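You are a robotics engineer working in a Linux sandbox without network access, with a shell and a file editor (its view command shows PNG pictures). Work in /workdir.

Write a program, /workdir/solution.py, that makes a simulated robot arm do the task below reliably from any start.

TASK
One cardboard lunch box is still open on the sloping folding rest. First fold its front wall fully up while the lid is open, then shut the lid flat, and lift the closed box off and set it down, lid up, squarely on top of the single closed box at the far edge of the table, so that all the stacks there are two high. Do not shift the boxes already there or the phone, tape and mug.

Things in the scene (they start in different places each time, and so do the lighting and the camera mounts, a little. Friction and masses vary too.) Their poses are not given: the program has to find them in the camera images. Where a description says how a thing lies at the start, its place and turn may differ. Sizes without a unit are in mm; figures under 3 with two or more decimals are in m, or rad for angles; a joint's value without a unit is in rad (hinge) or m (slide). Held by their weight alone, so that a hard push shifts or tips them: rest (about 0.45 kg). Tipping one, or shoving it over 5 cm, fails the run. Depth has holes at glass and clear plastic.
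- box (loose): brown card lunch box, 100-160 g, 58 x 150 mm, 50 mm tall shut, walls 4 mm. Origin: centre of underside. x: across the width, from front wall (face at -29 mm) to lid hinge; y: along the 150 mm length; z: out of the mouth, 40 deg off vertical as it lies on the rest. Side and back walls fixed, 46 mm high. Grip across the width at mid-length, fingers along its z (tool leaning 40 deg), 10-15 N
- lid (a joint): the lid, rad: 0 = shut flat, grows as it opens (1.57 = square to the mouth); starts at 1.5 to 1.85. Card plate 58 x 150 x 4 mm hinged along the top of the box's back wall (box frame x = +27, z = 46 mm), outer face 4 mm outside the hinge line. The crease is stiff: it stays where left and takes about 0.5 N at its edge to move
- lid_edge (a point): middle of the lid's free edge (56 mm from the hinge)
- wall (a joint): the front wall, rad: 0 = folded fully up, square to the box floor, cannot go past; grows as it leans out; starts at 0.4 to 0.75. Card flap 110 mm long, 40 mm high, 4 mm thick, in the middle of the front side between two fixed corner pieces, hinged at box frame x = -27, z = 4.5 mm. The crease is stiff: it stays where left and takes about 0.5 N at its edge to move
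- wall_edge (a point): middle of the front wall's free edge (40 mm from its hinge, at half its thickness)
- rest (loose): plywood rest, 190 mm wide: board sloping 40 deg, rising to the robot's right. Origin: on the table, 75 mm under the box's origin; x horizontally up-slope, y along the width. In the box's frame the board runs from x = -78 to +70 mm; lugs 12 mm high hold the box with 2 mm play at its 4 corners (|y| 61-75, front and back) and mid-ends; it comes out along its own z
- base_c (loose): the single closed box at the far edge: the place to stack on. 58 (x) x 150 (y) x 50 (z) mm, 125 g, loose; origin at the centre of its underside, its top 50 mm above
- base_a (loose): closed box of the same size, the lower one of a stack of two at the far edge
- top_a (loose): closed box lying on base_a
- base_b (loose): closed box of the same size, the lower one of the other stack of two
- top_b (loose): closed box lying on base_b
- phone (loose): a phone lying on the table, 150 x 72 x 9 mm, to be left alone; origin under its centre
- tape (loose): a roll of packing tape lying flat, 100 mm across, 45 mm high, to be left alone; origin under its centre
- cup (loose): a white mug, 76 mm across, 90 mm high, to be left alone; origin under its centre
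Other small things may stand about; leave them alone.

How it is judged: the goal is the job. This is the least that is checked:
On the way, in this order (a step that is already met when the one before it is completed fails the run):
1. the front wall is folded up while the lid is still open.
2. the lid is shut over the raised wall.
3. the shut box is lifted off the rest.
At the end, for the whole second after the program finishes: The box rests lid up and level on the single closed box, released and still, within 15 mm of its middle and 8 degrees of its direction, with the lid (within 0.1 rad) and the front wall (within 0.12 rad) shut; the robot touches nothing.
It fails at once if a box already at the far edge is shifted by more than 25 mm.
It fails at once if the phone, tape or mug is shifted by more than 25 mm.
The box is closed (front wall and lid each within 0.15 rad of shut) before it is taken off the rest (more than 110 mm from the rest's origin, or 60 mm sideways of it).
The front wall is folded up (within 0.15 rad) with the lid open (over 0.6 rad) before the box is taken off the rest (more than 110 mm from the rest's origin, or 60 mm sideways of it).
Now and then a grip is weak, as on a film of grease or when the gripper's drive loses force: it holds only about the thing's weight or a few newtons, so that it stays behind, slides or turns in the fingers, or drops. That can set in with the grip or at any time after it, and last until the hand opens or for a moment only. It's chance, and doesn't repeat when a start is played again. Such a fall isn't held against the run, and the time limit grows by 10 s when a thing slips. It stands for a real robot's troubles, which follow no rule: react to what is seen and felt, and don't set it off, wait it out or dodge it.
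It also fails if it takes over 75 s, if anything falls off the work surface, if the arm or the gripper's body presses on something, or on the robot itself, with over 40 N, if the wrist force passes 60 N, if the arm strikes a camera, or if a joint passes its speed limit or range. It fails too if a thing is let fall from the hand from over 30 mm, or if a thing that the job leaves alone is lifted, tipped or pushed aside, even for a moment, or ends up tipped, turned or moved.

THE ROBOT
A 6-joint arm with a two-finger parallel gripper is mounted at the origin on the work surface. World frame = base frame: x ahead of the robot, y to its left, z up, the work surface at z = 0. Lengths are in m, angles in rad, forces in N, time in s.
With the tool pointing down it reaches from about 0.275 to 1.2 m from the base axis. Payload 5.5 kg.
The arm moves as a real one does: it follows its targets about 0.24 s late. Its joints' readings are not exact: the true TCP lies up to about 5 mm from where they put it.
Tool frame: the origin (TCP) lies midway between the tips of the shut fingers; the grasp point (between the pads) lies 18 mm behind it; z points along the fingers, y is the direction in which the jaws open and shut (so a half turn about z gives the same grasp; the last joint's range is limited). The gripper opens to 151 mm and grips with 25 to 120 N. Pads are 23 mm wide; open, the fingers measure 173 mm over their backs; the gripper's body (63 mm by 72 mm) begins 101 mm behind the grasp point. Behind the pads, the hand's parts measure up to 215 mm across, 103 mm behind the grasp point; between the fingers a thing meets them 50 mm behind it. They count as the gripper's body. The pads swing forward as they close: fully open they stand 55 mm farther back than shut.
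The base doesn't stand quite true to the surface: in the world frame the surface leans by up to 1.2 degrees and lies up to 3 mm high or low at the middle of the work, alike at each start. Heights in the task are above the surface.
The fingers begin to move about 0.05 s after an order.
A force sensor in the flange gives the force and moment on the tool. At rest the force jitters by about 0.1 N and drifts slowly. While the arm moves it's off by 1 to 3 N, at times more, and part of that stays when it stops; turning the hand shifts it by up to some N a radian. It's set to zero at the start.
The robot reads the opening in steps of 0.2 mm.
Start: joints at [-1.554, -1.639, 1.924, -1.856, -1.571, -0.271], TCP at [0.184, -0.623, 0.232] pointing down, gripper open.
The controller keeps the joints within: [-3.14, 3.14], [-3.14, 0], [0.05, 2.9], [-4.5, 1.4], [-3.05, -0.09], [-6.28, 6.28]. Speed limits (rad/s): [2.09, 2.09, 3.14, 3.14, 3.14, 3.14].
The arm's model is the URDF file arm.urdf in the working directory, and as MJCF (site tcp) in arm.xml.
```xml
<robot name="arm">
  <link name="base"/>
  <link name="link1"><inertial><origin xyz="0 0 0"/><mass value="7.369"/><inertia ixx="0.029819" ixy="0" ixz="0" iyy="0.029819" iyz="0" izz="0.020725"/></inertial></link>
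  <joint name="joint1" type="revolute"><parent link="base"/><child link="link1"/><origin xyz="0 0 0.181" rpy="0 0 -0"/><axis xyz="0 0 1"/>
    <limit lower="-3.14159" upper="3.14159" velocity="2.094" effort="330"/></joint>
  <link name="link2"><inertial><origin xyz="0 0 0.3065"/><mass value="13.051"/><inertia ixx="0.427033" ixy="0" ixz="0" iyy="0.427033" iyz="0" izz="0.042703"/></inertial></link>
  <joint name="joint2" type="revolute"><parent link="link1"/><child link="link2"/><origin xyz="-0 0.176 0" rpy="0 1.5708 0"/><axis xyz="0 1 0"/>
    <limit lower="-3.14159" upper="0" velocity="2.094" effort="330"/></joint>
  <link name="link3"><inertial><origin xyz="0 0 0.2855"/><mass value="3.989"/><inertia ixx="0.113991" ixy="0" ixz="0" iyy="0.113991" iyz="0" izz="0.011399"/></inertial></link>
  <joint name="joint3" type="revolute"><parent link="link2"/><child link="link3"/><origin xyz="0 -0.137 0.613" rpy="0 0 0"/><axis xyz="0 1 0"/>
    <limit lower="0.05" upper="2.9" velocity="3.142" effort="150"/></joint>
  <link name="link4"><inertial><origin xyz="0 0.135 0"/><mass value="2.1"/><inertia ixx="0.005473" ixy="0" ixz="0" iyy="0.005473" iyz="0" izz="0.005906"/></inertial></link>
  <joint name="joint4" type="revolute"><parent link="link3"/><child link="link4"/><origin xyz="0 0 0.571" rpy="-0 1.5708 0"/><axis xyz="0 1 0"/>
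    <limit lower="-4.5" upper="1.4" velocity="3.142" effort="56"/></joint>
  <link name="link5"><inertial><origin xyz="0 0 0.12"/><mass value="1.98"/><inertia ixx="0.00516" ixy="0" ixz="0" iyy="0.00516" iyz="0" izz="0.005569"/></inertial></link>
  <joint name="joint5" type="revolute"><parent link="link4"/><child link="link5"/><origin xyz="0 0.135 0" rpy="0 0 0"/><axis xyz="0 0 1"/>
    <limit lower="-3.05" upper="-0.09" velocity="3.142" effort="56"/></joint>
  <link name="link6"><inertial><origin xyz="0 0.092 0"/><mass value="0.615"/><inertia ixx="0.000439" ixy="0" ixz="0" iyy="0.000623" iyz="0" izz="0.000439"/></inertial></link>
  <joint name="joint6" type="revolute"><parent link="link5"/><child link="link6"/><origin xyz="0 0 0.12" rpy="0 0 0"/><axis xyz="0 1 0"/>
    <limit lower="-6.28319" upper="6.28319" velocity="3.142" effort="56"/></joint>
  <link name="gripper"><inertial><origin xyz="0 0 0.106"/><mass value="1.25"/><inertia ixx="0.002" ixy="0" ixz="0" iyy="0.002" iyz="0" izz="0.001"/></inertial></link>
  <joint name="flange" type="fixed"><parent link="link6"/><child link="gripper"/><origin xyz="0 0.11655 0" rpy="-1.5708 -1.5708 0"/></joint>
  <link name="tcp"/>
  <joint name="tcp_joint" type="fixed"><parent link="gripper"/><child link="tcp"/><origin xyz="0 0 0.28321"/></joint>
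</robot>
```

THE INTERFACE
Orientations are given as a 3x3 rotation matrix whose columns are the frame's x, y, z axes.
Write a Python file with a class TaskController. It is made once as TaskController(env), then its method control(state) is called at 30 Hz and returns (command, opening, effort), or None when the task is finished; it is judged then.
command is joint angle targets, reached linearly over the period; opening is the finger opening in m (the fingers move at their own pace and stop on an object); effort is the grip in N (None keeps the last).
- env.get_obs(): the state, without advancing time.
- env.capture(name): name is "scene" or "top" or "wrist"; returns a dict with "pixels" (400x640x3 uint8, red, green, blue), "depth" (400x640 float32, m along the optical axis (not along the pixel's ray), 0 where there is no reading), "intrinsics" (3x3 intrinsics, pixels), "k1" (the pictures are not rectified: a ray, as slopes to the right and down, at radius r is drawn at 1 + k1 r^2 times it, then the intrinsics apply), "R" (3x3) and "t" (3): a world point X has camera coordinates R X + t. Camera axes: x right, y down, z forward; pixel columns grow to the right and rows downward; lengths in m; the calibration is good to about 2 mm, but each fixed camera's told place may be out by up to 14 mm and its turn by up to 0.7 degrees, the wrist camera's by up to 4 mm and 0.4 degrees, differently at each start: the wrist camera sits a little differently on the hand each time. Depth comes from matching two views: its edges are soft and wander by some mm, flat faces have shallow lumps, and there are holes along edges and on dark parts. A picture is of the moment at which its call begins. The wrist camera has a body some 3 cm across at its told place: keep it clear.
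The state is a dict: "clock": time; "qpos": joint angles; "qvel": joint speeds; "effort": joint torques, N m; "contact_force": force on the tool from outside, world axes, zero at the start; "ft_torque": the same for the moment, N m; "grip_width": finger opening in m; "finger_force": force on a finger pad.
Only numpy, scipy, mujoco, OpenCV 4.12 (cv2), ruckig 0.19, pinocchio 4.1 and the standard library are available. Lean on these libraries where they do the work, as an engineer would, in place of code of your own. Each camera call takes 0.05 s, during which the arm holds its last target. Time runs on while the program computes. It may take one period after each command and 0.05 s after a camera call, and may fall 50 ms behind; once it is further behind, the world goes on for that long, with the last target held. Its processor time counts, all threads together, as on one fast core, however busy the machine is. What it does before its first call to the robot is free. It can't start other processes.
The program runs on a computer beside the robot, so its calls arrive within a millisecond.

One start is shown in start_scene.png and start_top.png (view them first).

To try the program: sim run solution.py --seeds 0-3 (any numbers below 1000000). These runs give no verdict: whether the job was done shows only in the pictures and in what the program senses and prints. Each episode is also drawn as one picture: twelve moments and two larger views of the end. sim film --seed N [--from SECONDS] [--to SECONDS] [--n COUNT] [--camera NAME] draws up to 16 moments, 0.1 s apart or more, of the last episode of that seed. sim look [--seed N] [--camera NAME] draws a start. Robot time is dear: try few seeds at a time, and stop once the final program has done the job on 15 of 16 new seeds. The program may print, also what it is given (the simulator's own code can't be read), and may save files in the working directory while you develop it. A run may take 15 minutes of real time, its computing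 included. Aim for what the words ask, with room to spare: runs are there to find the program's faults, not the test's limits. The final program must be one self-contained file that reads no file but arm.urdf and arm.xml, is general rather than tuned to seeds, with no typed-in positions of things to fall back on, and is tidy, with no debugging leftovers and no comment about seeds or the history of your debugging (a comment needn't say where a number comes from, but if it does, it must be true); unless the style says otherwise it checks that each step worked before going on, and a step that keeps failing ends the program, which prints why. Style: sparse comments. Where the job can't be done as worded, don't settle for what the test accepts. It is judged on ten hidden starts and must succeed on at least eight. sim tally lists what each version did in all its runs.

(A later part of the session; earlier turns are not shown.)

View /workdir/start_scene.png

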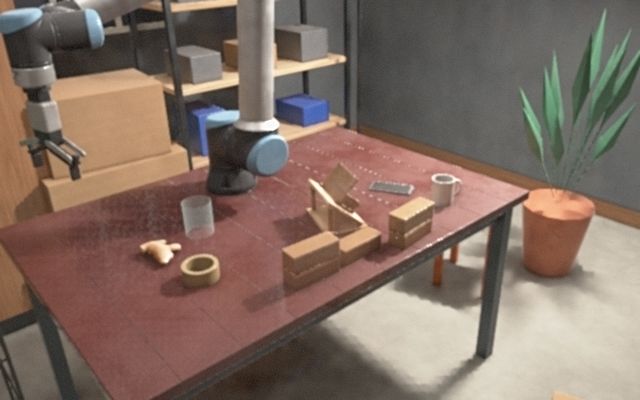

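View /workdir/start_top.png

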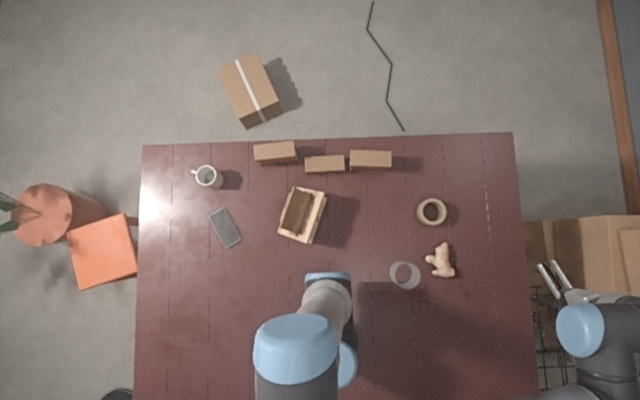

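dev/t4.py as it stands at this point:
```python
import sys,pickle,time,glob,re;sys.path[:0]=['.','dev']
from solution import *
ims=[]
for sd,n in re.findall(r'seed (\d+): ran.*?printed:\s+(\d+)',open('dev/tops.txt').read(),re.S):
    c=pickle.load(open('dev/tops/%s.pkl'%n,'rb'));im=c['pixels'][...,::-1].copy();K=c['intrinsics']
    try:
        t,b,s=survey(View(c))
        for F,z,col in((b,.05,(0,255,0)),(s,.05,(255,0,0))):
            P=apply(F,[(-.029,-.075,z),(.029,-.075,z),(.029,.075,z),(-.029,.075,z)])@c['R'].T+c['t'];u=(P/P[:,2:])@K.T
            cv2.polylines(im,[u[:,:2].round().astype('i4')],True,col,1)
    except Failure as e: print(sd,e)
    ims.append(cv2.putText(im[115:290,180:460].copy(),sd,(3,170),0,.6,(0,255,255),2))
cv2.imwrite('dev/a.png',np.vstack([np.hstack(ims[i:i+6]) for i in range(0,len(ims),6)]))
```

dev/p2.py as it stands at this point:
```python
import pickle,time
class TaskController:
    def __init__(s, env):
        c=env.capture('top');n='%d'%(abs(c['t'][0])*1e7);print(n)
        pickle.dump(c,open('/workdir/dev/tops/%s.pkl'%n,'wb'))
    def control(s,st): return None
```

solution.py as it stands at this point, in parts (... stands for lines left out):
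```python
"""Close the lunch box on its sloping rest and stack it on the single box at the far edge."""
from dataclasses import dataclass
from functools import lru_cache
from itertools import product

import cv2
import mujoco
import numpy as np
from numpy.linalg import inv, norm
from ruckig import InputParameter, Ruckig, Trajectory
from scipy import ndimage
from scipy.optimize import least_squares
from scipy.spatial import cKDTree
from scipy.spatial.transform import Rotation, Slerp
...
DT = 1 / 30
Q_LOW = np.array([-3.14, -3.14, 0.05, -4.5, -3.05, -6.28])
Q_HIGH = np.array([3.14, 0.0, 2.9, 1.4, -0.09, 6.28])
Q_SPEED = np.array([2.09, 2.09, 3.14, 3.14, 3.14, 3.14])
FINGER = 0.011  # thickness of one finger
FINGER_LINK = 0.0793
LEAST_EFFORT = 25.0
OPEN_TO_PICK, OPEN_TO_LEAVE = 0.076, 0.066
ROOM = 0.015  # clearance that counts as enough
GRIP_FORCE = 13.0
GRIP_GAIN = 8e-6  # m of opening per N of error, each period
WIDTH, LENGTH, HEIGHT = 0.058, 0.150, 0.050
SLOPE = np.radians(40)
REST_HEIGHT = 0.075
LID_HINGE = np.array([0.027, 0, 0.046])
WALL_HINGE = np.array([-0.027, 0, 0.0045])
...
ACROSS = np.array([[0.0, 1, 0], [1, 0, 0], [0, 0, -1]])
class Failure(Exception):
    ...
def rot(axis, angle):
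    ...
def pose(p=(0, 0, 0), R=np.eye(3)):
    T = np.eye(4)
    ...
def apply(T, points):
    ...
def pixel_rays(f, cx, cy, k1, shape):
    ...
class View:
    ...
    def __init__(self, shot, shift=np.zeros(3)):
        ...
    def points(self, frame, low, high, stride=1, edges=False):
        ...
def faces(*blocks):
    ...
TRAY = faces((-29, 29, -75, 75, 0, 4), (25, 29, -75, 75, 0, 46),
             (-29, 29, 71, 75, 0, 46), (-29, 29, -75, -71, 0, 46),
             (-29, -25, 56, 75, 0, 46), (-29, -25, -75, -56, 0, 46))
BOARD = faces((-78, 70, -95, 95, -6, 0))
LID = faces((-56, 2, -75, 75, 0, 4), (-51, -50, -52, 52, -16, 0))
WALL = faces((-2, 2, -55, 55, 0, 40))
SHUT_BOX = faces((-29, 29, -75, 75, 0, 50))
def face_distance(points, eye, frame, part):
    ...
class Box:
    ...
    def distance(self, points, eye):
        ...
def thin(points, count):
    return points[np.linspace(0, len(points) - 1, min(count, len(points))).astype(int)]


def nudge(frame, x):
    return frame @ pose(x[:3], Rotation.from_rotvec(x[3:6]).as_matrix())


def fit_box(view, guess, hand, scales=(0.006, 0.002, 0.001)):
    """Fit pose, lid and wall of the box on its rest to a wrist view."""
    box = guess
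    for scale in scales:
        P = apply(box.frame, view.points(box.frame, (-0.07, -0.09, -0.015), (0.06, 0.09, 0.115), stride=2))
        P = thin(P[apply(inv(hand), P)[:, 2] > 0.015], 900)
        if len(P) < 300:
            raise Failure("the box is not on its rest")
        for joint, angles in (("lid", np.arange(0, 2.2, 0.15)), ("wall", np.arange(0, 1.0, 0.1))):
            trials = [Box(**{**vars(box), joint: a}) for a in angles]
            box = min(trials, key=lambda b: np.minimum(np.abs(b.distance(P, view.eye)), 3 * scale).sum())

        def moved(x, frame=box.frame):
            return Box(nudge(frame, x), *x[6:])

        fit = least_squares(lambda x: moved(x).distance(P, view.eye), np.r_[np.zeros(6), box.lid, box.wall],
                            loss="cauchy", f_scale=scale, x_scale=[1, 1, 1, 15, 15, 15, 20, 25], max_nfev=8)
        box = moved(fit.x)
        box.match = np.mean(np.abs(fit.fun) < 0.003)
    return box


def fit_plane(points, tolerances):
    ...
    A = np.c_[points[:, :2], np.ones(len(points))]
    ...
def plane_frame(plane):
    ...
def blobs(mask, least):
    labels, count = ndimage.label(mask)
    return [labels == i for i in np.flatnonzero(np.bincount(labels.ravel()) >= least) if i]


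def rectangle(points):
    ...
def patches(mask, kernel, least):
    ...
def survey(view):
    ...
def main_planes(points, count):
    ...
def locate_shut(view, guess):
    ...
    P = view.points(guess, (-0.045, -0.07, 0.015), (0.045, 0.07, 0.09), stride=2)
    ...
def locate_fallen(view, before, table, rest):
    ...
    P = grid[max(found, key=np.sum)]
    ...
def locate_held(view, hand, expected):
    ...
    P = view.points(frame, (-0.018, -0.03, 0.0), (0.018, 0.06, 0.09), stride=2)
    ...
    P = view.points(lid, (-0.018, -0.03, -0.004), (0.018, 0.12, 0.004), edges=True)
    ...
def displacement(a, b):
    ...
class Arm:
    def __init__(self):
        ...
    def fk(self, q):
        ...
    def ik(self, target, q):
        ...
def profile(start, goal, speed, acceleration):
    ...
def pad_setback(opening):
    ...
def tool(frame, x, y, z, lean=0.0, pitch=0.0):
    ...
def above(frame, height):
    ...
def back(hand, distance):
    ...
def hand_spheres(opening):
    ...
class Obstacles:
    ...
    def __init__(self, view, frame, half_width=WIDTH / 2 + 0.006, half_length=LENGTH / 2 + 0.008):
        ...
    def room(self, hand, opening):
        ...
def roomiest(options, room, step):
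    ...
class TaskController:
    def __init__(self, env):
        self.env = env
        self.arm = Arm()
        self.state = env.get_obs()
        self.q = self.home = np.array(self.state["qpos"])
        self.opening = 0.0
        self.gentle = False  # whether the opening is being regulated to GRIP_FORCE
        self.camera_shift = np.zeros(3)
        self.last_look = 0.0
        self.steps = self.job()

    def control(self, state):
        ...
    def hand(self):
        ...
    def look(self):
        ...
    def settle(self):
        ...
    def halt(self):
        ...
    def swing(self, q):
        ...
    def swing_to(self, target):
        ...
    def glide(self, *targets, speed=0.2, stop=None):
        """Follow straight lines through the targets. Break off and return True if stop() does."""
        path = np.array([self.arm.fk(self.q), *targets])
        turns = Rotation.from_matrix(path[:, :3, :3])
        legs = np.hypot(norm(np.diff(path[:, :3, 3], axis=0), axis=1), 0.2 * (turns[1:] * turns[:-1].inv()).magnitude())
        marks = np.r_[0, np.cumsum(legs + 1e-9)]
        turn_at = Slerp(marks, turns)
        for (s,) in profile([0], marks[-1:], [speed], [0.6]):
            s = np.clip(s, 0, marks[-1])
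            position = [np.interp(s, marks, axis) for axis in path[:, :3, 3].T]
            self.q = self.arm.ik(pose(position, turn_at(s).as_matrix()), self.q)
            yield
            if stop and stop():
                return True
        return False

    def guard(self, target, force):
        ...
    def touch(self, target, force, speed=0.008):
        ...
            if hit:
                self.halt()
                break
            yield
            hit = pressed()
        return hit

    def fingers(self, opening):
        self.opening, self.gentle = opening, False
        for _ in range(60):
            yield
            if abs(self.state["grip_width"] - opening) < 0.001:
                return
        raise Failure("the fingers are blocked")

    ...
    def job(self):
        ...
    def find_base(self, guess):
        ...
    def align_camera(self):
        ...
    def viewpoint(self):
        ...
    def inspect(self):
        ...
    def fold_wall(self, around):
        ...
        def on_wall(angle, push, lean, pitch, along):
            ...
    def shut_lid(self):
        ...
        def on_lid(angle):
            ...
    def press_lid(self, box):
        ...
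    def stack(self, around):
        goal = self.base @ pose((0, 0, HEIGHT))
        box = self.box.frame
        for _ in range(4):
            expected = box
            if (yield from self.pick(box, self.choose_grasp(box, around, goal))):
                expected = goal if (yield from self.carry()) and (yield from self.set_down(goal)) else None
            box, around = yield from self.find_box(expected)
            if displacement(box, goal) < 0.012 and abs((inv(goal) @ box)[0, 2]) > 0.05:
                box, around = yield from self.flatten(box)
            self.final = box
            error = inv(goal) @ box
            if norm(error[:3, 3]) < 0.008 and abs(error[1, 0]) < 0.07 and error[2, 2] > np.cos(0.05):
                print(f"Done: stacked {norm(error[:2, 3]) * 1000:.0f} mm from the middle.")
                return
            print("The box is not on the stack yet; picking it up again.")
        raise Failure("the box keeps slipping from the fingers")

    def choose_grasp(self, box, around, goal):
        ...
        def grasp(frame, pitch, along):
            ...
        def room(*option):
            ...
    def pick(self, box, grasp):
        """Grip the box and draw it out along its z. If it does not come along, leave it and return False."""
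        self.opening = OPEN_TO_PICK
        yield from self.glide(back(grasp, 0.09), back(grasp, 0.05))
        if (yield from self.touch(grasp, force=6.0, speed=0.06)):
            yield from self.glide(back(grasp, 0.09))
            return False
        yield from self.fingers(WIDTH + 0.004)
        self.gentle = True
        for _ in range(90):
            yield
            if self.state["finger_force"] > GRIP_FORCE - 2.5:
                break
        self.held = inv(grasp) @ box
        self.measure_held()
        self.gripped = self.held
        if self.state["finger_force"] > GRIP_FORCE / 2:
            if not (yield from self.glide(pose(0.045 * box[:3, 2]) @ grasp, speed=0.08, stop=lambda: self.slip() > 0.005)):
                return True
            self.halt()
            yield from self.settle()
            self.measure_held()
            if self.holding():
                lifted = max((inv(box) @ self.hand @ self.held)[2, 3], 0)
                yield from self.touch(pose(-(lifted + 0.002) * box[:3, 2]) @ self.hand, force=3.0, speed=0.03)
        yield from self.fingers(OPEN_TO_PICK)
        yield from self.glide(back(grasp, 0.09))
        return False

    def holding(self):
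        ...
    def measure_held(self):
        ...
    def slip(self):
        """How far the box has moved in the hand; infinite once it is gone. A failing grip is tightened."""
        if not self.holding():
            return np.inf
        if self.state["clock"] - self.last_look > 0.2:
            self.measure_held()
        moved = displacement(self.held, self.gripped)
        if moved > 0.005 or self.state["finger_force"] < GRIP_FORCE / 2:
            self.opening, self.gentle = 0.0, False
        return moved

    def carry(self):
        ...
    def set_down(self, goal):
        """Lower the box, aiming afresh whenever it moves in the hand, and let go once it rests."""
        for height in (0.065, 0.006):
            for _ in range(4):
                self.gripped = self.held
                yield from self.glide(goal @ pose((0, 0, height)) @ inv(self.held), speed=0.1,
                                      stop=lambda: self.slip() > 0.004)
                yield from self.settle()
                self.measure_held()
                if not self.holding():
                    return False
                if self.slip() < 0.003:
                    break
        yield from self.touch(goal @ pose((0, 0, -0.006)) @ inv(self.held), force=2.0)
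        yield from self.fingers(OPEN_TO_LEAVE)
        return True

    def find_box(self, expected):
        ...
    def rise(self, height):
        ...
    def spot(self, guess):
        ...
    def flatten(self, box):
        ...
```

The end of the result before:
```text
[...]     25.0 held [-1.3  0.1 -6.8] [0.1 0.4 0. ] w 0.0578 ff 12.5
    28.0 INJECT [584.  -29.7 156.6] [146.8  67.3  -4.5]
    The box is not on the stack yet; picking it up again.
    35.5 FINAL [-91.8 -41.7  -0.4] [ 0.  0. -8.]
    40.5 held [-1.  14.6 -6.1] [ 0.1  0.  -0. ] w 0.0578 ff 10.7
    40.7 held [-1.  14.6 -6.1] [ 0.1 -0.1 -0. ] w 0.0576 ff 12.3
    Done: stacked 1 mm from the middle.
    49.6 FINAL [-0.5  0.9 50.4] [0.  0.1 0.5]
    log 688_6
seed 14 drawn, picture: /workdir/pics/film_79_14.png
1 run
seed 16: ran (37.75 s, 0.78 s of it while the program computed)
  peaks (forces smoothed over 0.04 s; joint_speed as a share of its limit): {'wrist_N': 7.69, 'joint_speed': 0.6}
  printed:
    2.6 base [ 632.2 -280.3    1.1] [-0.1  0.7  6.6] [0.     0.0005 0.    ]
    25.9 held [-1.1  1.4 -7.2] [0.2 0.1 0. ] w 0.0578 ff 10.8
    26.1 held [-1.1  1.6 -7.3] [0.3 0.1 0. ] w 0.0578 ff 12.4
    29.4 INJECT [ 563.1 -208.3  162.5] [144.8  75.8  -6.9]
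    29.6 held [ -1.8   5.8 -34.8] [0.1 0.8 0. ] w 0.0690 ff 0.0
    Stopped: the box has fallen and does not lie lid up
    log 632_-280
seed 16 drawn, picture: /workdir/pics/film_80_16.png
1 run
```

```bash
cd /workdir; python -c "
import cv2,numpy as np
cv2.imwrite('dev/a.png',np.vstack([cv2.imread('pics/film_%s.png'%n)[675:] for n in ('77_11','80_16')]+[cv2.imread('pics/film_78_12.png')[225:675]]))"
```

View /workdir/dev/a.png

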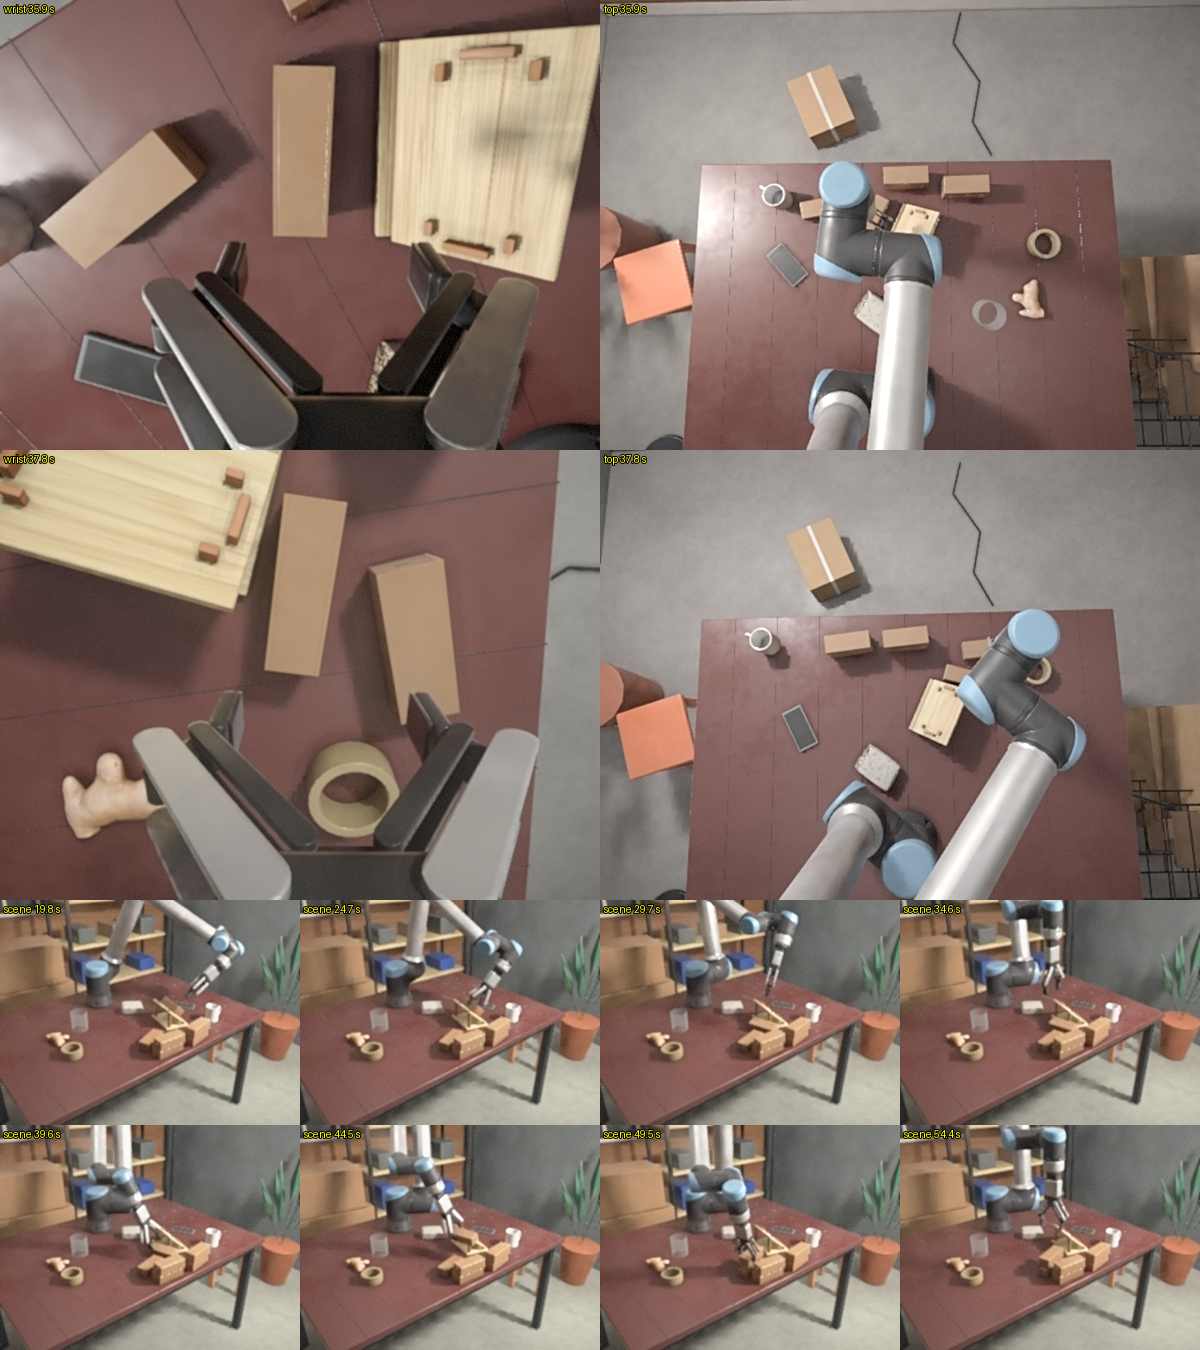

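```bash
cd /workdir; python - <<'E'
s=open('solution.py').read()
def R(a,b):
    global s
    assert s.count(a)==1,a
    s=s.replace(a,b)
R("            self.final = box\n","")
R('''                expected = goal if (yield from self.carry()) and (yield from self.set_down(goal)) else None
''','''                expected = goal if (yield from self.carry()) else None
                if expected is goal:
                    yield from self.set_down(goal)
''')
R('''                if not self.holding():
                    return False
                if self.slip() < 0.003:
                    break
''','''                if not self.holding():
                    return
                if self.slip() < 0.003 or displacement(self.hand @ self.held, goal) < 0.004:
                    break
''')
R('''        yield from self.fingers(OPEN_TO_LEAVE)
        return True
''','''        yield from self.release(OPEN_TO_LEAVE)
''')
R("self.fingers(OPEN_TO_PICK)","self.release(OPEN_TO_PICK)")
R("def fingers(self, opening)","def release(self, opening)")
R('''if abs(self.state["grip_width"] - opening) < 0.001:''','''if self.state["grip_width"] > opening - 0.001:''')
R("the fingers are blocked","the fingers will not open")
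R('''        yield from self.fingers(WIDTH + 0.004)
        self.gentle = True
''','''        self.opening, self.gentle = WIDTH + 0.004, True
''')
R('''        if moved > 0.005 or self.state["finger_force"] < GRIP_FORCE / 2:
''','''        if self.gentle and (moved > 0.005 or self.state["finger_force"] < GRIP_FORCE / 2):
            print("The grip is failing; tightening it.")
''')
R('''            if not (yield from self.glide(pose(0.045 * box[:3, 2]) @ grasp, speed=0.08, stop=lambda: self.slip() > 0.005)):''','''            out = pose(0.045 * box[:3, 2]) @ grasp
            if not (yield from self.glide(out, speed=0.08, stop=lambda: self.slip() > 0.005)):''')
R('''        legs = np.hypot(norm(np.diff(path[:, :3, 3], axis=0), axis=1), 0.2 * (turns[1:] * turns[:-1].inv()).magnitude())
''','''        angles = (turns[1:] * turns[:-1].inv()).magnitude()
        legs = np.hypot(norm(np.diff(path[:, :3, 3], axis=0), axis=1), 0.2 * angles)
''')
R('''    labels, count = ndimage.label(mask)''','''    labels, _ = ndimage.label(mask)''')
R('''        self.last_look = 0.0
''','''        self.last_look = 0.0
        self.held = self.gripped = None  # the box's pose in the hand: now, and when last planned with
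''')
R("def fit_box(view, guess, hand, scales=(0.006, 0.002, 0.001)):","def fit_box(view, guess, hand):")
R("for scale in scales:","for scale in (0.006, 0.002, 0.001):")
R("Box(**{**vars(box), joint: a})","replace(box, **{joint: a})")
R("import dataclass\n","import dataclass, replace\n")
open('solution.py','w').write(s)
E
cat > dev/t6.py <<'E'
import sys,pickle,re;sys.path[:0]=['.','dev']
from solution import *
class Env:
    def get_obs(s): return dict(qpos=[-1.554,-1.639,1.924,-1.856,-1.571,-.271])
out=[]
for sd,n in re.findall(r'seed (\d+): ran.*?printed:\s+(\d+)',open('dev/tops.txt').read(),re.S):
    t,b,s=survey(View(pickle.load(open('dev/tops/%s.pkl'%n,'rb'))));c=TaskController(Env());c.box=Box(b);r=[]
    for T in(above(s,.24),pose((0,0,.15))@c.viewpoint()):
        r.append(min(c.arm.fk(c.q)[2,3] for _ in c.swing_to(T)))
    Q=[c.q for _ in c.glide(c.viewpoint(),tool(b,0,0,.05),tool(s,0,0,.16),speed=.28)]
    out.append([*r,np.min(np.minimum(Q-Q_LOW,Q_HIGH-Q)),(np.abs(np.diff(Q,axis=0))*30/Q_SPEED).max()])
print(np.min(out,0),np.max(out,0))
E
python dev/t6.py; cat solution.py
```

```text
[0.22671357 0.19973643 0.55543525 0.35348919] [0.23241843 0.23906766 0.89719201 0.59013266]
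"""Close the lunch box on its sloping rest and stack it on the single box at the far edge."""
from dataclasses import dataclass, replace
from functools import lru_cache
from itertools import product

import cv2
import mujoco
import numpy as np
from numpy.linalg import inv, norm
from ruckig import InputParameter, Ruckig, Trajectory
from scipy import ndimage
from scipy.optimize import least_squares
from scipy.spatial import cKDTree
from scipy.spatial.transform import Rotation, Slerp

cv2.setNumThreads(1)

DT = 1 / 30
Q_LOW = np.array([-3.14, -3.14, 0.05, -4.5, -3.05, -6.28])
Q_HIGH = np.array([3.14, 0.0, 2.9, 1.4, -0.09, 6.28])
Q_SPEED = np.array([2.09, 2.09, 3.14, 3.14, 3.14, 3.14])
FINGER = 0.011  # thickness of one finger
FINGER_LINK = 0.0793
LEAST_EFFORT = 25.0
OPEN_TO_PICK, OPEN_TO_LEAVE = 0.076, 0.066
ROOM = 0.015  # clearance that counts as enough
GRIP_FORCE = 13.0
GRIP_GAIN = 8e-6  # m of opening per N of error, each period

WIDTH, LENGTH, HEIGHT = 0.058, 0.150, 0.050
SLOPE = np.radians(40)
REST_HEIGHT = 0.075
LID_HINGE = np.array([0.027, 0, 0.046])
WALL_HINGE = np.array([-0.027, 0, 0.0045])

# Tool axes in a box's frame: fingers into the mouth, jaws across the width.
ACROSS = np.array([[0.0, 1, 0], [1, 0, 0], [0, 0, -1]])


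class Failure(Exception):
    pass


def rot(axis, angle):
    return Rotation.from_euler(axis, angle).as_matrix()


def pose(p=(0, 0, 0), R=np.eye(3)):
    T = np.eye(4)
    T[:3, :3], T[:3, 3] = R, p
    return T


def apply(T, points):
    return np.asarray(points) @ T[:3, :3].T + T[:3, 3]


# ---------------------------------------------------------------- perception

@lru_cache(maxsize=None)
def pixel_rays(f, cx, cy, k1, shape):
    v, u = np.indices(shape)
    drawn = np.dstack([u - cx, v - cy]) / f
    slopes = drawn
    for _ in range(5):
        slopes = drawn / (1 + k1 * (slopes ** 2).sum(2, keepdims=True))
    return np.dstack([slopes, np.ones(shape)]).astype(np.float32)


class View:
    """One depth picture as world points."""

    def __init__(self, shot, shift=np.zeros(3)):
        K, self.depth = shot["intrinsics"], shot["depth"]
        rays = pixel_rays(K[0, 0], K[0, 2], K[1, 2], shot["k1"], self.depth.shape)
        self.eye = -shot["R"].T @ shot["t"] + shift
        self.grid = (rays * self.depth[..., None]) @ shot["R"] + self.eye
        self.valid = self.depth > 0
        window = np.ones((3, 3), np.uint8)
        step = cv2.dilate(self.depth, window) - cv2.erode(self.depth, window)
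        self.smooth = self.valid & (step < 0.03 * self.depth)

    def points(self, frame, low, high, stride=1, edges=False):
        """The points within a block, in that block's frame."""
        keep = (self.valid if edges else self.smooth)[::stride, ::stride]
        P = apply(inv(frame), self.grid[::stride, ::stride][keep])
        return P[((P > low) & (P < high)).all(1)]


def faces(*blocks):
    """Corners and outward normals of the faces of blocks given as (x0, x1, y0, y1, z0, z1) in mm."""
    result = []
    for block in blocks:
        span = np.reshape(block, (3, 2)) / 1000
        for axis in range(3):
            for side in range(2):
                corners = span.T.copy()
                corners[:, axis] = span[axis, side]
                result.append([*corners, np.eye(3)[axis] * (2 * side - 1)])
    return np.array(result)


TRAY = faces((-29, 29, -75, 75, 0, 4), (25, 29, -75, 75, 0, 46),
             (-29, 29, 71, 75, 0, 46), (-29, 29, -75, -71, 0, 46),
             (-29, -25, 56, 75, 0, 46), (-29, -25, -75, -56, 0, 46))
BOARD = faces((-78, 70, -95, 95, -6, 0))
LID = faces((-56, 2, -75, 75, 0, 4), (-51, -50, -52, 52, -16, 0))
WALL = faces((-2, 2, -55, 55, 0, 40))
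SHUT_BOX = faces((-29, 29, -75, 75, 0, 50))


def face_distance(points, eye, frame, part):
    """Signed distance from each point to the part's nearest face among those turned to the eye."""
    to_part = inv(frame)
    P, eye = apply(to_part, points), apply(to_part, eye)
    low, high, normal = part[((eye - part[:, 0]) * part[:, 2]).sum(1) > 0].transpose(1, 0, 2)
    gap = P[:, None] - np.clip(P[:, None], low, high)
    square = np.einsum("ijk,ijk->ij", gap, gap)
    rows, nearest = np.arange(len(P)), square.argmin(1)
    outside = (gap[rows, nearest] * normal[nearest]).sum(1) >= 0
    return np.sqrt(square[rows, nearest]) * np.where(outside, 1, -1)


@dataclass
class Box:
    frame: np.ndarray
    lid: float = 0.0
    wall: float = 0.0
    match: float = 0.0  # share of the nearby points that lie on the model

    def distance(self, points, eye):
        parts = [(pose(), TRAY), (pose(), BOARD),
                 (pose(LID_HINGE, rot("y", self.lid)), LID),
                 (pose(WALL_HINGE, rot("y", -self.wall)), WALL)]
        d = np.array([face_distance(points, eye, self.frame @ T, part) for T, part in parts])
        return d[np.abs(d).argmin(0), np.arange(len(points))]


def thin(points, count):
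    return points[np.linspace(0, len(points) - 1, min(count, len(points))).astype(int)]


def nudge(frame, x):
    return frame @ pose(x[:3], Rotation.from_rotvec(x[3:6]).as_matrix())


def fit_box(view, guess, hand):
    """Fit pose, lid and wall of the box on its rest to a wrist view."""
    box = guess
    for scale in (0.006, 0.002, 0.001):
        P = apply(box.frame, view.points(box.frame, (-0.07, -0.09, -0.015), (0.06, 0.09, 0.115), stride=2))
        P = thin(P[apply(inv(hand), P)[:, 2] > 0.015], 900)
        if len(P) < 300:
            raise Failure("the box is not on its rest")
        for joint, angles in (("lid", np.arange(0, 2.2, 0.15)), ("wall", np.arange(0, 1.0, 0.1))):
            trials = [replace(box, **{joint: a}) for a in angles]
            box = min(trials, key=lambda b: np.minimum(np.abs(b.distance(P, view.eye)), 3 * scale).sum())

        def moved(x, frame=box.frame):
            return Box(nudge(frame, x), *x[6:])

        fit = least_squares(lambda x: moved(x).distance(P, view.eye), np.r_[np.zeros(6), box.lid, box.wall],
                            loss="cauchy", f_scale=scale, x_scale=[1, 1, 1, 15, 15, 15, 20, 25], max_nfev=8)
        box = moved(fit.x)
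        box.match = np.mean(np.abs(fit.fun) < 0.003)
    return box


def fit_plane(points, tolerances):
    """Coefficients (a, b, c) of z = a x + b y + c, dropping outliers in stages."""
    A = np.c_[points[:, :2], np.ones(len(points))]
    plane = np.array([0, 0, np.median(points[:, 2])])
    for tolerance in tolerances:
        near = np.abs(A @ plane - points[:, 2]) < tolerance
        plane = np.linalg.lstsq(A[near], points[near, 2], rcond=None)[0]
    return plane


def plane_frame(plane):
    tilt = Rotation.align_vectors([[-plane[0], -plane[1], 1]], [[0, 0, 1]])[0]
    return pose((0, 0, plane[2]), tilt.as_matrix())


def blobs(mask, least):
    labels, _ = ndimage.label(mask)
    return [labels == i for i in np.flatnonzero(np.bincount(labels.ravel()) >= least) if i]


def rectangle(points):
    """Frame (x across, y along), width and length of the rectangle round the points."""
    (x, y), (width, length), angle = cv2.minAreaRect(points[:, :2].astype(np.float32))
    if width > length:
        width, length, angle = length, width, angle + 90
    return pose((x, y, 0), rot("z", np.radians((angle + 90) % 180 - 90))), width, length


def patches(mask, kernel, least):
    """The mask's solid regions, without specks and thin bands."""
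    solid = cv2.morphologyEx(mask.astype(np.uint8), cv2.MORPH_CLOSE, np.ones((3, 3), np.uint8))
    solid = cv2.morphologyEx(solid, cv2.MORPH_OPEN, np.ones((kernel, kernel), np.uint8))
    return [blob & mask for blob in blobs(solid, least)]


def survey(view):
    """Rough frames of the table, the open box and the single box, from the top camera."""
    table = plane_frame(fit_plane(view.points(pose(), (0.15, -0.6, -0.05), (0.9, 0.6, 0.05), stride=3),
                                  (0.02, 0.01, 0.006, 0.005)))
    grid = apply(inv(table), view.grid)
    height = np.where(view.valid, grid[..., 2], -1)

    lids = []
    for blob in blobs(height > 0.135, 80):
        frame, _, length = rectangle(grid[blob])
        if 0.15 < height[blob].max() < 0.21 and 0.12 < length < 0.22:
            lids.append((abs(np.percentile(height[blob], 95) - 0.168) + abs(length - LENGTH), frame))
    if not lids:
        raise Failure("no open box in sight")
    frame = min(lids, key=lambda lid: lid[0])[1]
    if frame[1, 0] > 0:  # the rest rises to the robot's right
        frame = frame @ pose(R=rot("z", np.pi))
    box = table @ frame @ pose((0.02, 0, REST_HEIGHT), rot("y", -SLOPE))

    singles = []
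    for patch in patches(np.abs(height - HEIGHT) < 0.014, 7, 200):
        frame, width, length = rectangle(grid[patch])
        if frame[0, 3] > box[0, 3] - 0.1:
            singles.append((abs(width - WIDTH) + abs(length - LENGTH), frame))
    misfit, frame = min(singles, key=lambda single: single[0], default=(1, None))
    if misfit > 0.06:
        raise Failure("no single closed box in sight")
    return table, box, table @ frame


def main_planes(points, count):
    """Frames of the largest planes among the points, by random sampling."""
    rng = np.random.default_rng(0)
    for _ in range(count):
        if len(points) < 100:
            return
        a, b, c = rng.choice(points, (3, 80))
        normals = np.cross(b - a, c - a)
        normals /= norm(normals, axis=1, keepdims=True) + 1e-12
        near = np.abs(points @ normals.T - (a * normals).sum(1)) < 0.002
        near = near[:, np.argmax(near.sum(0) * normals.any(1))]
        yield plane_frame(fit_plane(points[near], (1, 0.002)))
        points = points[~near]


def locate_shut(view, guess):
    """Frame of the shut box lying near the guess, from the outline of its lid; None if not there."""
    P = view.points(guess, (-0.045, -0.07, 0.015), (0.045, 0.07, 0.09), stride=2)
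    for plane in main_planes(thin(P, 2000), 3):
        grid = apply(inv(guess @ plane), view.grid)
        for patch in patches(view.valid & (np.abs(grid[..., 2]) < 0.004), 9, 1500):
            outline, width, length = rectangle(grid[patch])
            found = plane @ outline @ pose((0, 0, -HEIGHT))
            offset = norm(apply(found, (0, 0, HEIGHT / 2)) - (0, 0, HEIGHT / 2))
            if offset < 0.045 and 0.052 < width < 0.066 and abs(length - LENGTH) < 0.015:
                return guess @ found
    return None


def locate_fallen(view, before, table, rest):
    """Rough frame of the box wherever it lies now, from what the top camera sees that is new."""
    grid = apply(inv(table), view.grid)
    on_rest = (np.abs(apply(inv(rest), view.grid) - (0, 0, 0.053)) < (0.075, 0.09, 0.025)).all(2)
    risen = before.valid & (before.depth - view.depth > 0.02)
    found = patches(view.valid & (risen | on_rest) & (np.abs(grid[..., 2] - 0.11) < 0.09), 5, 150)
    if not found:
        raise Failure("the box is nowhere in sight")
    P = grid[max(found, key=np.sum)]
    frame = rectangle(P)[0]
    if frame[1, 0] > frame[0, 0]:  # of its two headings, the one it had on the way
        frame = frame @ pose(R=rot("z", np.pi))
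    return table @ frame @ pose((0, 0, np.median(P[:, 2]) - HEIGHT))


def locate_held(view, hand, expected):
    """Pose in the hand of the held box, from its lid and the end nearest the camera; None if unseen."""
    frame = hand @ expected
    P = view.points(frame, (-0.018, -0.03, 0.0), (0.018, 0.06, 0.09), stride=2)
    if len(P) < 200:
        return None
    lid = frame @ plane_frame(fit_plane(P, (0.03, 0.01, 0.004, 0.002)))
    P = view.points(lid, (-0.018, -0.03, -0.004), (0.018, 0.12, 0.004), edges=True)
    if len(P) < 800:
        return None
    end = np.percentile(P[:, 1], 99.5)
    return inv(hand) @ lid @ pose((0, end - LENGTH / 2, -HEIGHT))


def displacement(a, b):
    """How far the ends of a box move between two poses."""
    ends = [(0, -LENGTH / 2, 0), (0, LENGTH / 2, 0)]
    return norm(apply(a, ends) - apply(b, ends), axis=1).max()


# -------------------------------------------------------------------- motion

class Arm:
    def __init__(self):
        self.model = mujoco.MjModel.from_xml_path("arm.xml")
        self.data = mujoco.MjData(self.model)
        self.site = self.model.site("tcp").id

    def fk(self, q):
        self.data.qpos[:] = q
        mujoco.mj_kinematics(self.model, self.data)
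        return pose(self.data.site_xpos[self.site], self.data.site_xmat[self.site].reshape(3, 3))

    def ik(self, target, q):
        J = np.zeros((6, 6))
        for _ in range(100):
            T = self.fk(q)
            error = np.r_[target[:3, 3] - T[:3, 3], Rotation.from_matrix(target[:3, :3] @ T[:3, :3].T).as_rotvec()]
            if np.abs(error).max() < 2e-5:
                if (q > Q_LOW).all() and (q < Q_HIGH).all():
                    return q
                break
            mujoco.mj_comPos(self.model, self.data)
            mujoco.mj_jacSite(self.model, self.data, J[:3], J[3:], self.site)
            step = np.linalg.solve(J.T @ J + 1e-6 * np.eye(6), J.T @ error)
            q = q + step * min(1, 0.3 / np.abs(step).max())
        raise Failure("a pose is out of reach")


def profile(start, goal, speed, acceleration):
    """Jerk-limited rest-to-rest motion, one sample a period."""
    order = InputParameter(len(start))
    order.current_position, order.target_position = start, goal
    order.max_velocity, order.max_acceleration = speed, acceleration
    order.max_jerk = 8 * np.array(acceleration)
    path = Trajectory(len(start))
    Ruckig(len(start)).calculate(order, path)
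    for t in np.arange(DT, path.duration + DT, DT):
        yield np.array(path.at_time(min(t, path.duration))[0])


def pad_setback(opening):
    return FINGER_LINK - np.sqrt(FINGER_LINK ** 2 - (opening / 2) ** 2)


def tool(frame, x, y, z, lean=0.0, pitch=0.0):
    return frame @ pose((x, y, z), rot("y", lean) @ rot("x", pitch) @ ACROSS)


def above(frame, height):
    """The hand pose from which the wrist camera looks squarely at a box's lid."""
    return tool(frame, 0.015, -0.035, height)


def back(hand, distance):
    return hand @ pose((0, 0, -distance))


def hand_spheres(opening):
    """Centres (tool frame) and radii of spheres that cover the hand and its camera."""
    y, z = opening / 2, -pad_setback(opening)
    finger = [(x, y + 0.005, z - d, 0.007) for x in (-0.007, 0, 0.007) for d in np.arange(0.005, 0.045, 0.007)]
    for x in (-0.011, 0, 0.011):
        finger.append((x / 2, y + 0.009, z - 0.052, 0.011))
        finger += list(np.linspace((x, y + 0.023, z - 0.068, 0.011), (x, 0.023, -0.147, 0.011), 8))
    body = [(0, 0, -d, 0.048) for d in np.arange(0.16, 0.3, 0.02)] + [(0.098, -0.015, -0.223, 0.03)]
    spheres = np.vstack([finger, np.multiply(finger, (1, -1, 1, 1)), body])
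    return spheres[:, :3], spheres[:, 3]


class Obstacles:
    """The points of a view that stand up from a frame's xy plane, outside a footprint round its origin."""

    def __init__(self, view, frame, half_width=WIDTH / 2 + 0.006, half_length=LENGTH / 2 + 0.008):
< truncated lines 373-417 >
...ive's least effort is above GRIP_FORCE, so the opening sets the force
            self.opening += GRIP_GAIN * (state["finger_force"] - GRIP_FORCE)
        return self.q, self.opening, LEAST_EFFORT

    @property
    def hand(self):
        return self.arm.fk(self.state["qpos"])

    def look(self):
        self.state = self.env.get_obs()
        self.last_look = self.state["clock"]
        return View(self.env.capture("wrist"), self.hand[:3, :3] @ self.camera_shift)

    def settle(self):
        for _ in range(30):
            yield
            if np.abs(self.q - self.state["qpos"]).max() < 0.001 and np.abs(self.state["qvel"]).max() < 0.008:
                return

    def halt(self):
        self.q = np.array(self.state["qpos"])

    def swing(self, q):
        for self.q in profile(self.q, q, 0.6 * Q_SPEED, [2.5] * 6):
            yield

    def swing_to(self, target):
        """Joint move, with the wrist wound the way that has the camera outwards or to the left."""
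        bearing = np.arctan2(target[1, 3], target[0, 3])
        heading = np.angle(np.exp(-0.8j) * complex(*target[:2, 0])) + 0.8
        yield from self.swing(self.arm.ik(target, np.r_[bearing - 0.3, self.home[1:5], bearing - 0.3 - heading]))

    def glide(self, *targets, speed=0.2, stop=None):
        """Follow straight lines through the targets. Break off and return True if stop() does."""
        path = np.array([self.arm.fk(self.q), *targets])
        turns = Rotation.from_matrix(path[:, :3, :3])
        angles = (turns[1:] * turns[:-1].inv()).magnitude()
        legs = np.hypot(norm(np.diff(path[:, :3, 3], axis=0), axis=1), 0.2 * angles)
        marks = np.r_[0, np.cumsum(legs + 1e-9)]
        turn_at = Slerp(marks, turns)
        for (s,) in profile([0], marks[-1:], [speed], [0.6]):
            s = np.clip(s, 0, marks[-1])
            position = [np.interp(s, marks, axis) for axis in path[:, :3, 3].T]
            self.q = self.arm.ik(pose(position, turn_at(s).as_matrix()), self.q)
            yield
            if stop and stop():
                return True
        return False

    def guard(self, target, force):
        """A test of whether something resists the way to the target with over this force."""
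        direction = target[:3, 3] - self.hand[:3, 3]
        direction /= norm(direction)
        zero = self.state["contact_force"]
        return lambda: (zero - self.state["contact_force"]) @ direction > force

    def touch(self, target, force, speed=0.008):
        """Move towards the target until something pushes back; return whether it did."""
        yield from self.settle()
        pressed = self.guard(target, force)
        hit = yield from self.glide(target, speed=speed, stop=pressed)
        for _ in range(12):
            if hit:
                self.halt()
                break
            yield
            hit = pressed()
        return hit

    def release(self, opening):
        self.opening, self.gentle = opening, False
        for _ in range(60):
            yield
            if self.state["grip_width"] > opening - 0.001:
                return
        raise Failure("the fingers will not open")

    # ---------------------------------------------------------------- the job

    def job(self):
        self.overview = View(self.env.capture("top"))
        self.table, box, base = survey(self.overview)
        yield from self.find_base(base)
        self.box = Box(pose(self.skew) @ box, lid=1.7, wall=0.55)
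        yield from self.swing_to(pose((0, 0, 0.15)) @ self.viewpoint())
        yield from self.glide(self.viewpoint())
        yield from self.inspect()
        footprint = self.box.frame @ pose(R=rot("y", SLOPE)) @ pose((-0.008, 0, -REST_HEIGHT))
        around = Obstacles(self.overview, footprint, 0.09, 0.11)
        yield from self.fold_wall(around)
        yield from self.shut_lid()
        yield from self.stack(around)

    def find_base(self, guess):
        yield from self.swing_to(above(guess, 0.24))
        yield from self.settle()
        self.align_camera()
        view = self.look()
        self.base = locate_shut(view, guess)
        if self.base is None:
            raise Failure("the wrist camera cannot make out the single box")
        self.skew = self.base[:3, 3] - guess[:3, 3]  # the top camera's error
        self.table = pose(self.skew) @ self.table
        self.overview.grid += self.skew
        self.around_base = Obstacles(view, self.base)

    def align_camera(self):
        """Take out the wrist camera's sideways error by looking at the shut fingertips."""
        P = self.look().points(self.hand, (0, -0.02, -0.033), (0.02, 0.02, -0.008), edges=True)
        if len(P) > 200:
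            self.camera_shift[1] -= np.percentile(P[:, 1], [3, 97]).mean()

    def viewpoint(self):
        return tool(self.box.frame, -0.07, -0.02, 0.125, lean=-0.3)

    def inspect(self):
        yield from self.settle()
        box = fit_box(self.look(), self.box, self.hand)
        if box.match < 0.7:
            raise Failure("the box does not lie on its rest as expected")
        if box.lid < 0.6:  # the side walls that fix its place lengthwise are hidden
            box.frame = box.frame @ pose((0, (inv(box.frame) @ self.box.frame)[1, 3], 0))
        self.box = box

    def fold_wall(self, around):
        """Push the wall up with the shut fingertips, rising with its edge so that they do not bind."""
        def on_wall(angle, push, lean, pitch, along):
            x, _, z = WALL_HINGE + rot("y", -angle) @ (-0.002, 0, 0.04)
            return back(tool(self.box.frame, x - FINGER + push, along, z, lean, pitch), -0.012 - 0.003 * angle)

        stances = list(product((0, 0.15), (0, 0.35, -0.35), (0, -0.018, 0.018, -0.036, 0.036)))
        stance = roomiest(stances, lambda *s: around.room(on_wall(self.box.wall, -0.01, *s), 0), "fold the wall")
        for attempt in range(3):
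            start = on_wall(self.box.wall, -0.01, *stance)
            yield from self.glide(back(start, 0.09), start, speed=0.15)
            yield from self.settle()
            yield from self.glide(*[on_wall(a, 0, *stance) for a in np.linspace(self.box.wall, 0.05, 8)], speed=0.03)
            yield from self.touch(on_wall(0, 0.003 + 0.002 * attempt, *stance), force=2.0)
            clear = on_wall(0, -0.014, *stance)
            yield from self.glide(clear, back(clear, 0.07), self.viewpoint())
            yield from self.inspect()
            if self.box.lid < 0.7:
                raise Failure("the lid came down before the front wall was up")
            if self.box.wall < 0.05:
                return
        raise Failure("the front wall will not stay up")

    def shut_lid(self):
        """Reach behind the lid and follow it round its hinge with the shut fingertips."""
        def on_lid(angle):
            x, _, z = LID_HINGE + rot("y", angle) @ (-0.04 - 0.004 * angle, 0, 0.004)
            return tool(self.box.frame, x + FINGER, 0, z)

        for _ in range(3):
            frame, lid = self.box.frame, self.box.lid
            if lid > 1.1:
                behind = LID_HINGE[0] - 0.056 * np.cos(max(lid, np.pi / 2)) + FINGER + 0.014
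                approach = [tool(frame, 0, 0, 0.13), tool(frame, behind, 0, 0.125), tool(frame, behind, 0, 0.092)]
            else:
                approach = [back(on_lid(lid + 0.3), 0.04), on_lid(lid + 0.3)]
            yield from self.glide(*approach)
            yield from self.glide(*map(on_lid, np.linspace(min(lid + 0.3, np.pi / 2), 0.15, 15)), speed=0.05)
            yield from self.press_lid(frame)
            yield from self.glide(tool(frame, 0, 0, 0.08), self.viewpoint())
            yield from self.inspect()
            if self.box.wall > 0.08:
                raise Failure("the front wall came open under the lid")
            if self.box.lid < 0.04:
                return
        raise Failure("the lid will not stay shut")

    def press_lid(self, box):
        yield from self.touch(tool(box, -0.002, 0, HEIGHT - 0.006), force=2.5)

    def stack(self, around):
        goal = self.base @ pose((0, 0, HEIGHT))
        box = self.box.frame
        for _ in range(4):
            expected = box
            if (yield from self.pick(box, self.choose_grasp(box, around, goal))):
                expected = goal if (yield from self.carry()) else None
                if expected is goal:
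                    yield from self.set_down(goal)
            box, around = yield from self.find_box(expected)
            if displacement(box, goal) < 0.012 and abs((inv(goal) @ box)[0, 2]) > 0.05:
                box, around = yield from self.flatten(box)
            error = inv(goal) @ box
            if norm(error[:3, 3]) < 0.008 and abs(error[1, 0]) < 0.07 and error[2, 2] > np.cos(0.05):
                print(f"Done: stacked {norm(error[:2, 3]) * 1000:.0f} mm from the middle.")
                return
            print("The box is not on the stack yet; picking it up again.")
        raise Failure("the box keeps slipping from the fingers")

    def choose_grasp(self, box, around, goal):
        """Square and at mid-length, unless the hand then lacks room here or at the goal."""
        def grasp(frame, pitch, along):
            return back(tool(frame, 0.001, along, 0.03, pitch=pitch), -0.018 - pad_setback(WIDTH))

        def room(*option):
            return min(around.room(grasp(box, *option), OPEN_TO_PICK),
                       self.around_base.room(grasp(goal, *option), OPEN_TO_LEAVE) + 0.005)

        options = list(product((0, 0.35, -0.35), (0, -0.015, 0.015, -0.03, 0.03)))
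        return grasp(box, *roomiest(options, room, "grip the box"))

    def pick(self, box, grasp):
        """Grip the box and draw it out along its z. If it does not come along, leave it and return False."""
        self.opening = OPEN_TO_PICK
        yield from self.glide(back(grasp, 0.09), back(grasp, 0.05))
        if (yield from self.touch(grasp, force=6.0, speed=0.06)):
            yield from self.glide(back(grasp, 0.09))
            return False
        self.opening, self.gentle = WIDTH + 0.004, True
        for _ in range(90):
            yield
            if self.state["finger_force"] > GRIP_FORCE - 2.5:
                break
        self.held = inv(grasp) @ box
        self.measure_held()
        self.gripped = self.held
        if self.state["finger_force"] > GRIP_FORCE / 2:
            out = pose(0.045 * box[:3, 2]) @ grasp
            if not (yield from self.glide(out, speed=0.08, stop=lambda: self.slip() > 0.005)):
                return True
            self.halt()
            yield from self.settle()
            self.measure_held()
            if self.holding():
                lifted = max((inv(box) @ self.hand @ self.held)[2, 3], 0)
                yield from self.touch(pose(-(lifted + 0.002) * box[:3, 2]) @ self.hand, force=3.0, speed=0.03)
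        yield from self.release(OPEN_TO_PICK)
        yield from self.glide(back(grasp, 0.09))
        return False

    def holding(self):
        return self.state["grip_width"] > WIDTH - 0.004

    def measure_held(self):
        view = self.look()
        held = locate_held(view, self.hand, self.held)
        if held is not None:
            self.held = held

    def slip(self):
        """How far the box has moved in the hand; infinite once it is gone. A failing grip is tightened."""
        if not self.holding():
            return np.inf
        if self.state["clock"] - self.last_look > 0.2:
            self.measure_held()
        moved = displacement(self.held, self.gripped)
        if self.gentle and (moved > 0.005 or self.state["finger_force"] < GRIP_FORCE / 2):
            print("The grip is failing; tightening it.")
            self.opening, self.gentle = 0.0, False
        return moved

    def carry(self):
        """Bring the box level over the single box, clear of the rest and the stacks."""
        for _ in range(4):
            box = self.arm.fk(self.q) @ self.held
            box[2, 3] = max(box[2, 3], self.base[2, 3] + 0.165)
            path = [T @ inv(self.held) for T in (box, self.base @ pose((0, 0, 0.15)))]
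            if not (yield from self.glide(*path, speed=0.28, stop=lambda: self.slip() > 0.02)):
                return True
            if self.slip() == np.inf:
                break
            self.gripped = self.held
        return self.holding()

    def set_down(self, goal):
        """Lower the box, aiming afresh whenever it moves in the hand, and let go once it rests."""
        for height in (0.065, 0.006):
            for _ in range(4):
                self.gripped = self.held
                yield from self.glide(goal @ pose((0, 0, height)) @ inv(self.held), speed=0.1,
                                      stop=lambda: self.slip() > 0.004)
                yield from self.settle()
                self.measure_held()
                if not self.holding():
                    return
                if self.slip() < 0.003 or displacement(self.hand @ self.held, goal) < 0.004:
                    break
        yield from self.touch(goal @ pose((0, 0, -0.006)) @ inv(self.held), force=2.0)
        yield from self.release(OPEN_TO_LEAVE)

    def find_box(self, expected):
        """The shut box's frame and what stands round it: looked for where expected, else over the table."""
        yield from self.rise(0.2)
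        self.opening, self.gentle = 0.09, False
        found = None if expected is None else (yield from self.spot(expected))
        if found is None:
            yield from self.rise(0.26)
            yield from self.swing(self.home)
            yield from self.settle()
            guess = locate_fallen(View(self.env.capture("top"), self.skew), self.overview, self.table, self.box.frame)
            yield from self.swing_to(above(guess, 0.24))
            found = yield from self.spot(guess)
        if found is None:
            raise Failure("the box has fallen and does not lie lid up")
        return found

    def rise(self, height):
        hand = self.arm.fk(self.q)
        hand[2, 3] = max(hand[2, 3], height)
        yield from self.glide(hand)

    def spot(self, guess):
        for _ in range(2):
            yield from self.glide(above(guess, 0.19))
            yield from self.settle()
            view = self.look()
            box = locate_shut(view, guess)
            if box is None:
                return None
            if displacement(box, guess) < 0.03 and box[:3, 2] @ guess[:3, 2] > 0.97:
                break
            guess = box
        return box, Obstacles(view, box)

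    def flatten(self, box):
        """Press down a lid that has come ajar on the stack."""
        level = pose(box[:3, 3], self.base[:3, :3])
        level[2, 3] = self.base[2, 3] + HEIGHT
        self.opening = 0.0
        yield from self.glide(tool(level, -0.002, 0, HEIGHT + 0.02))
        yield from self.press_lid(level)
        return (yield from self.find_box(level))
```

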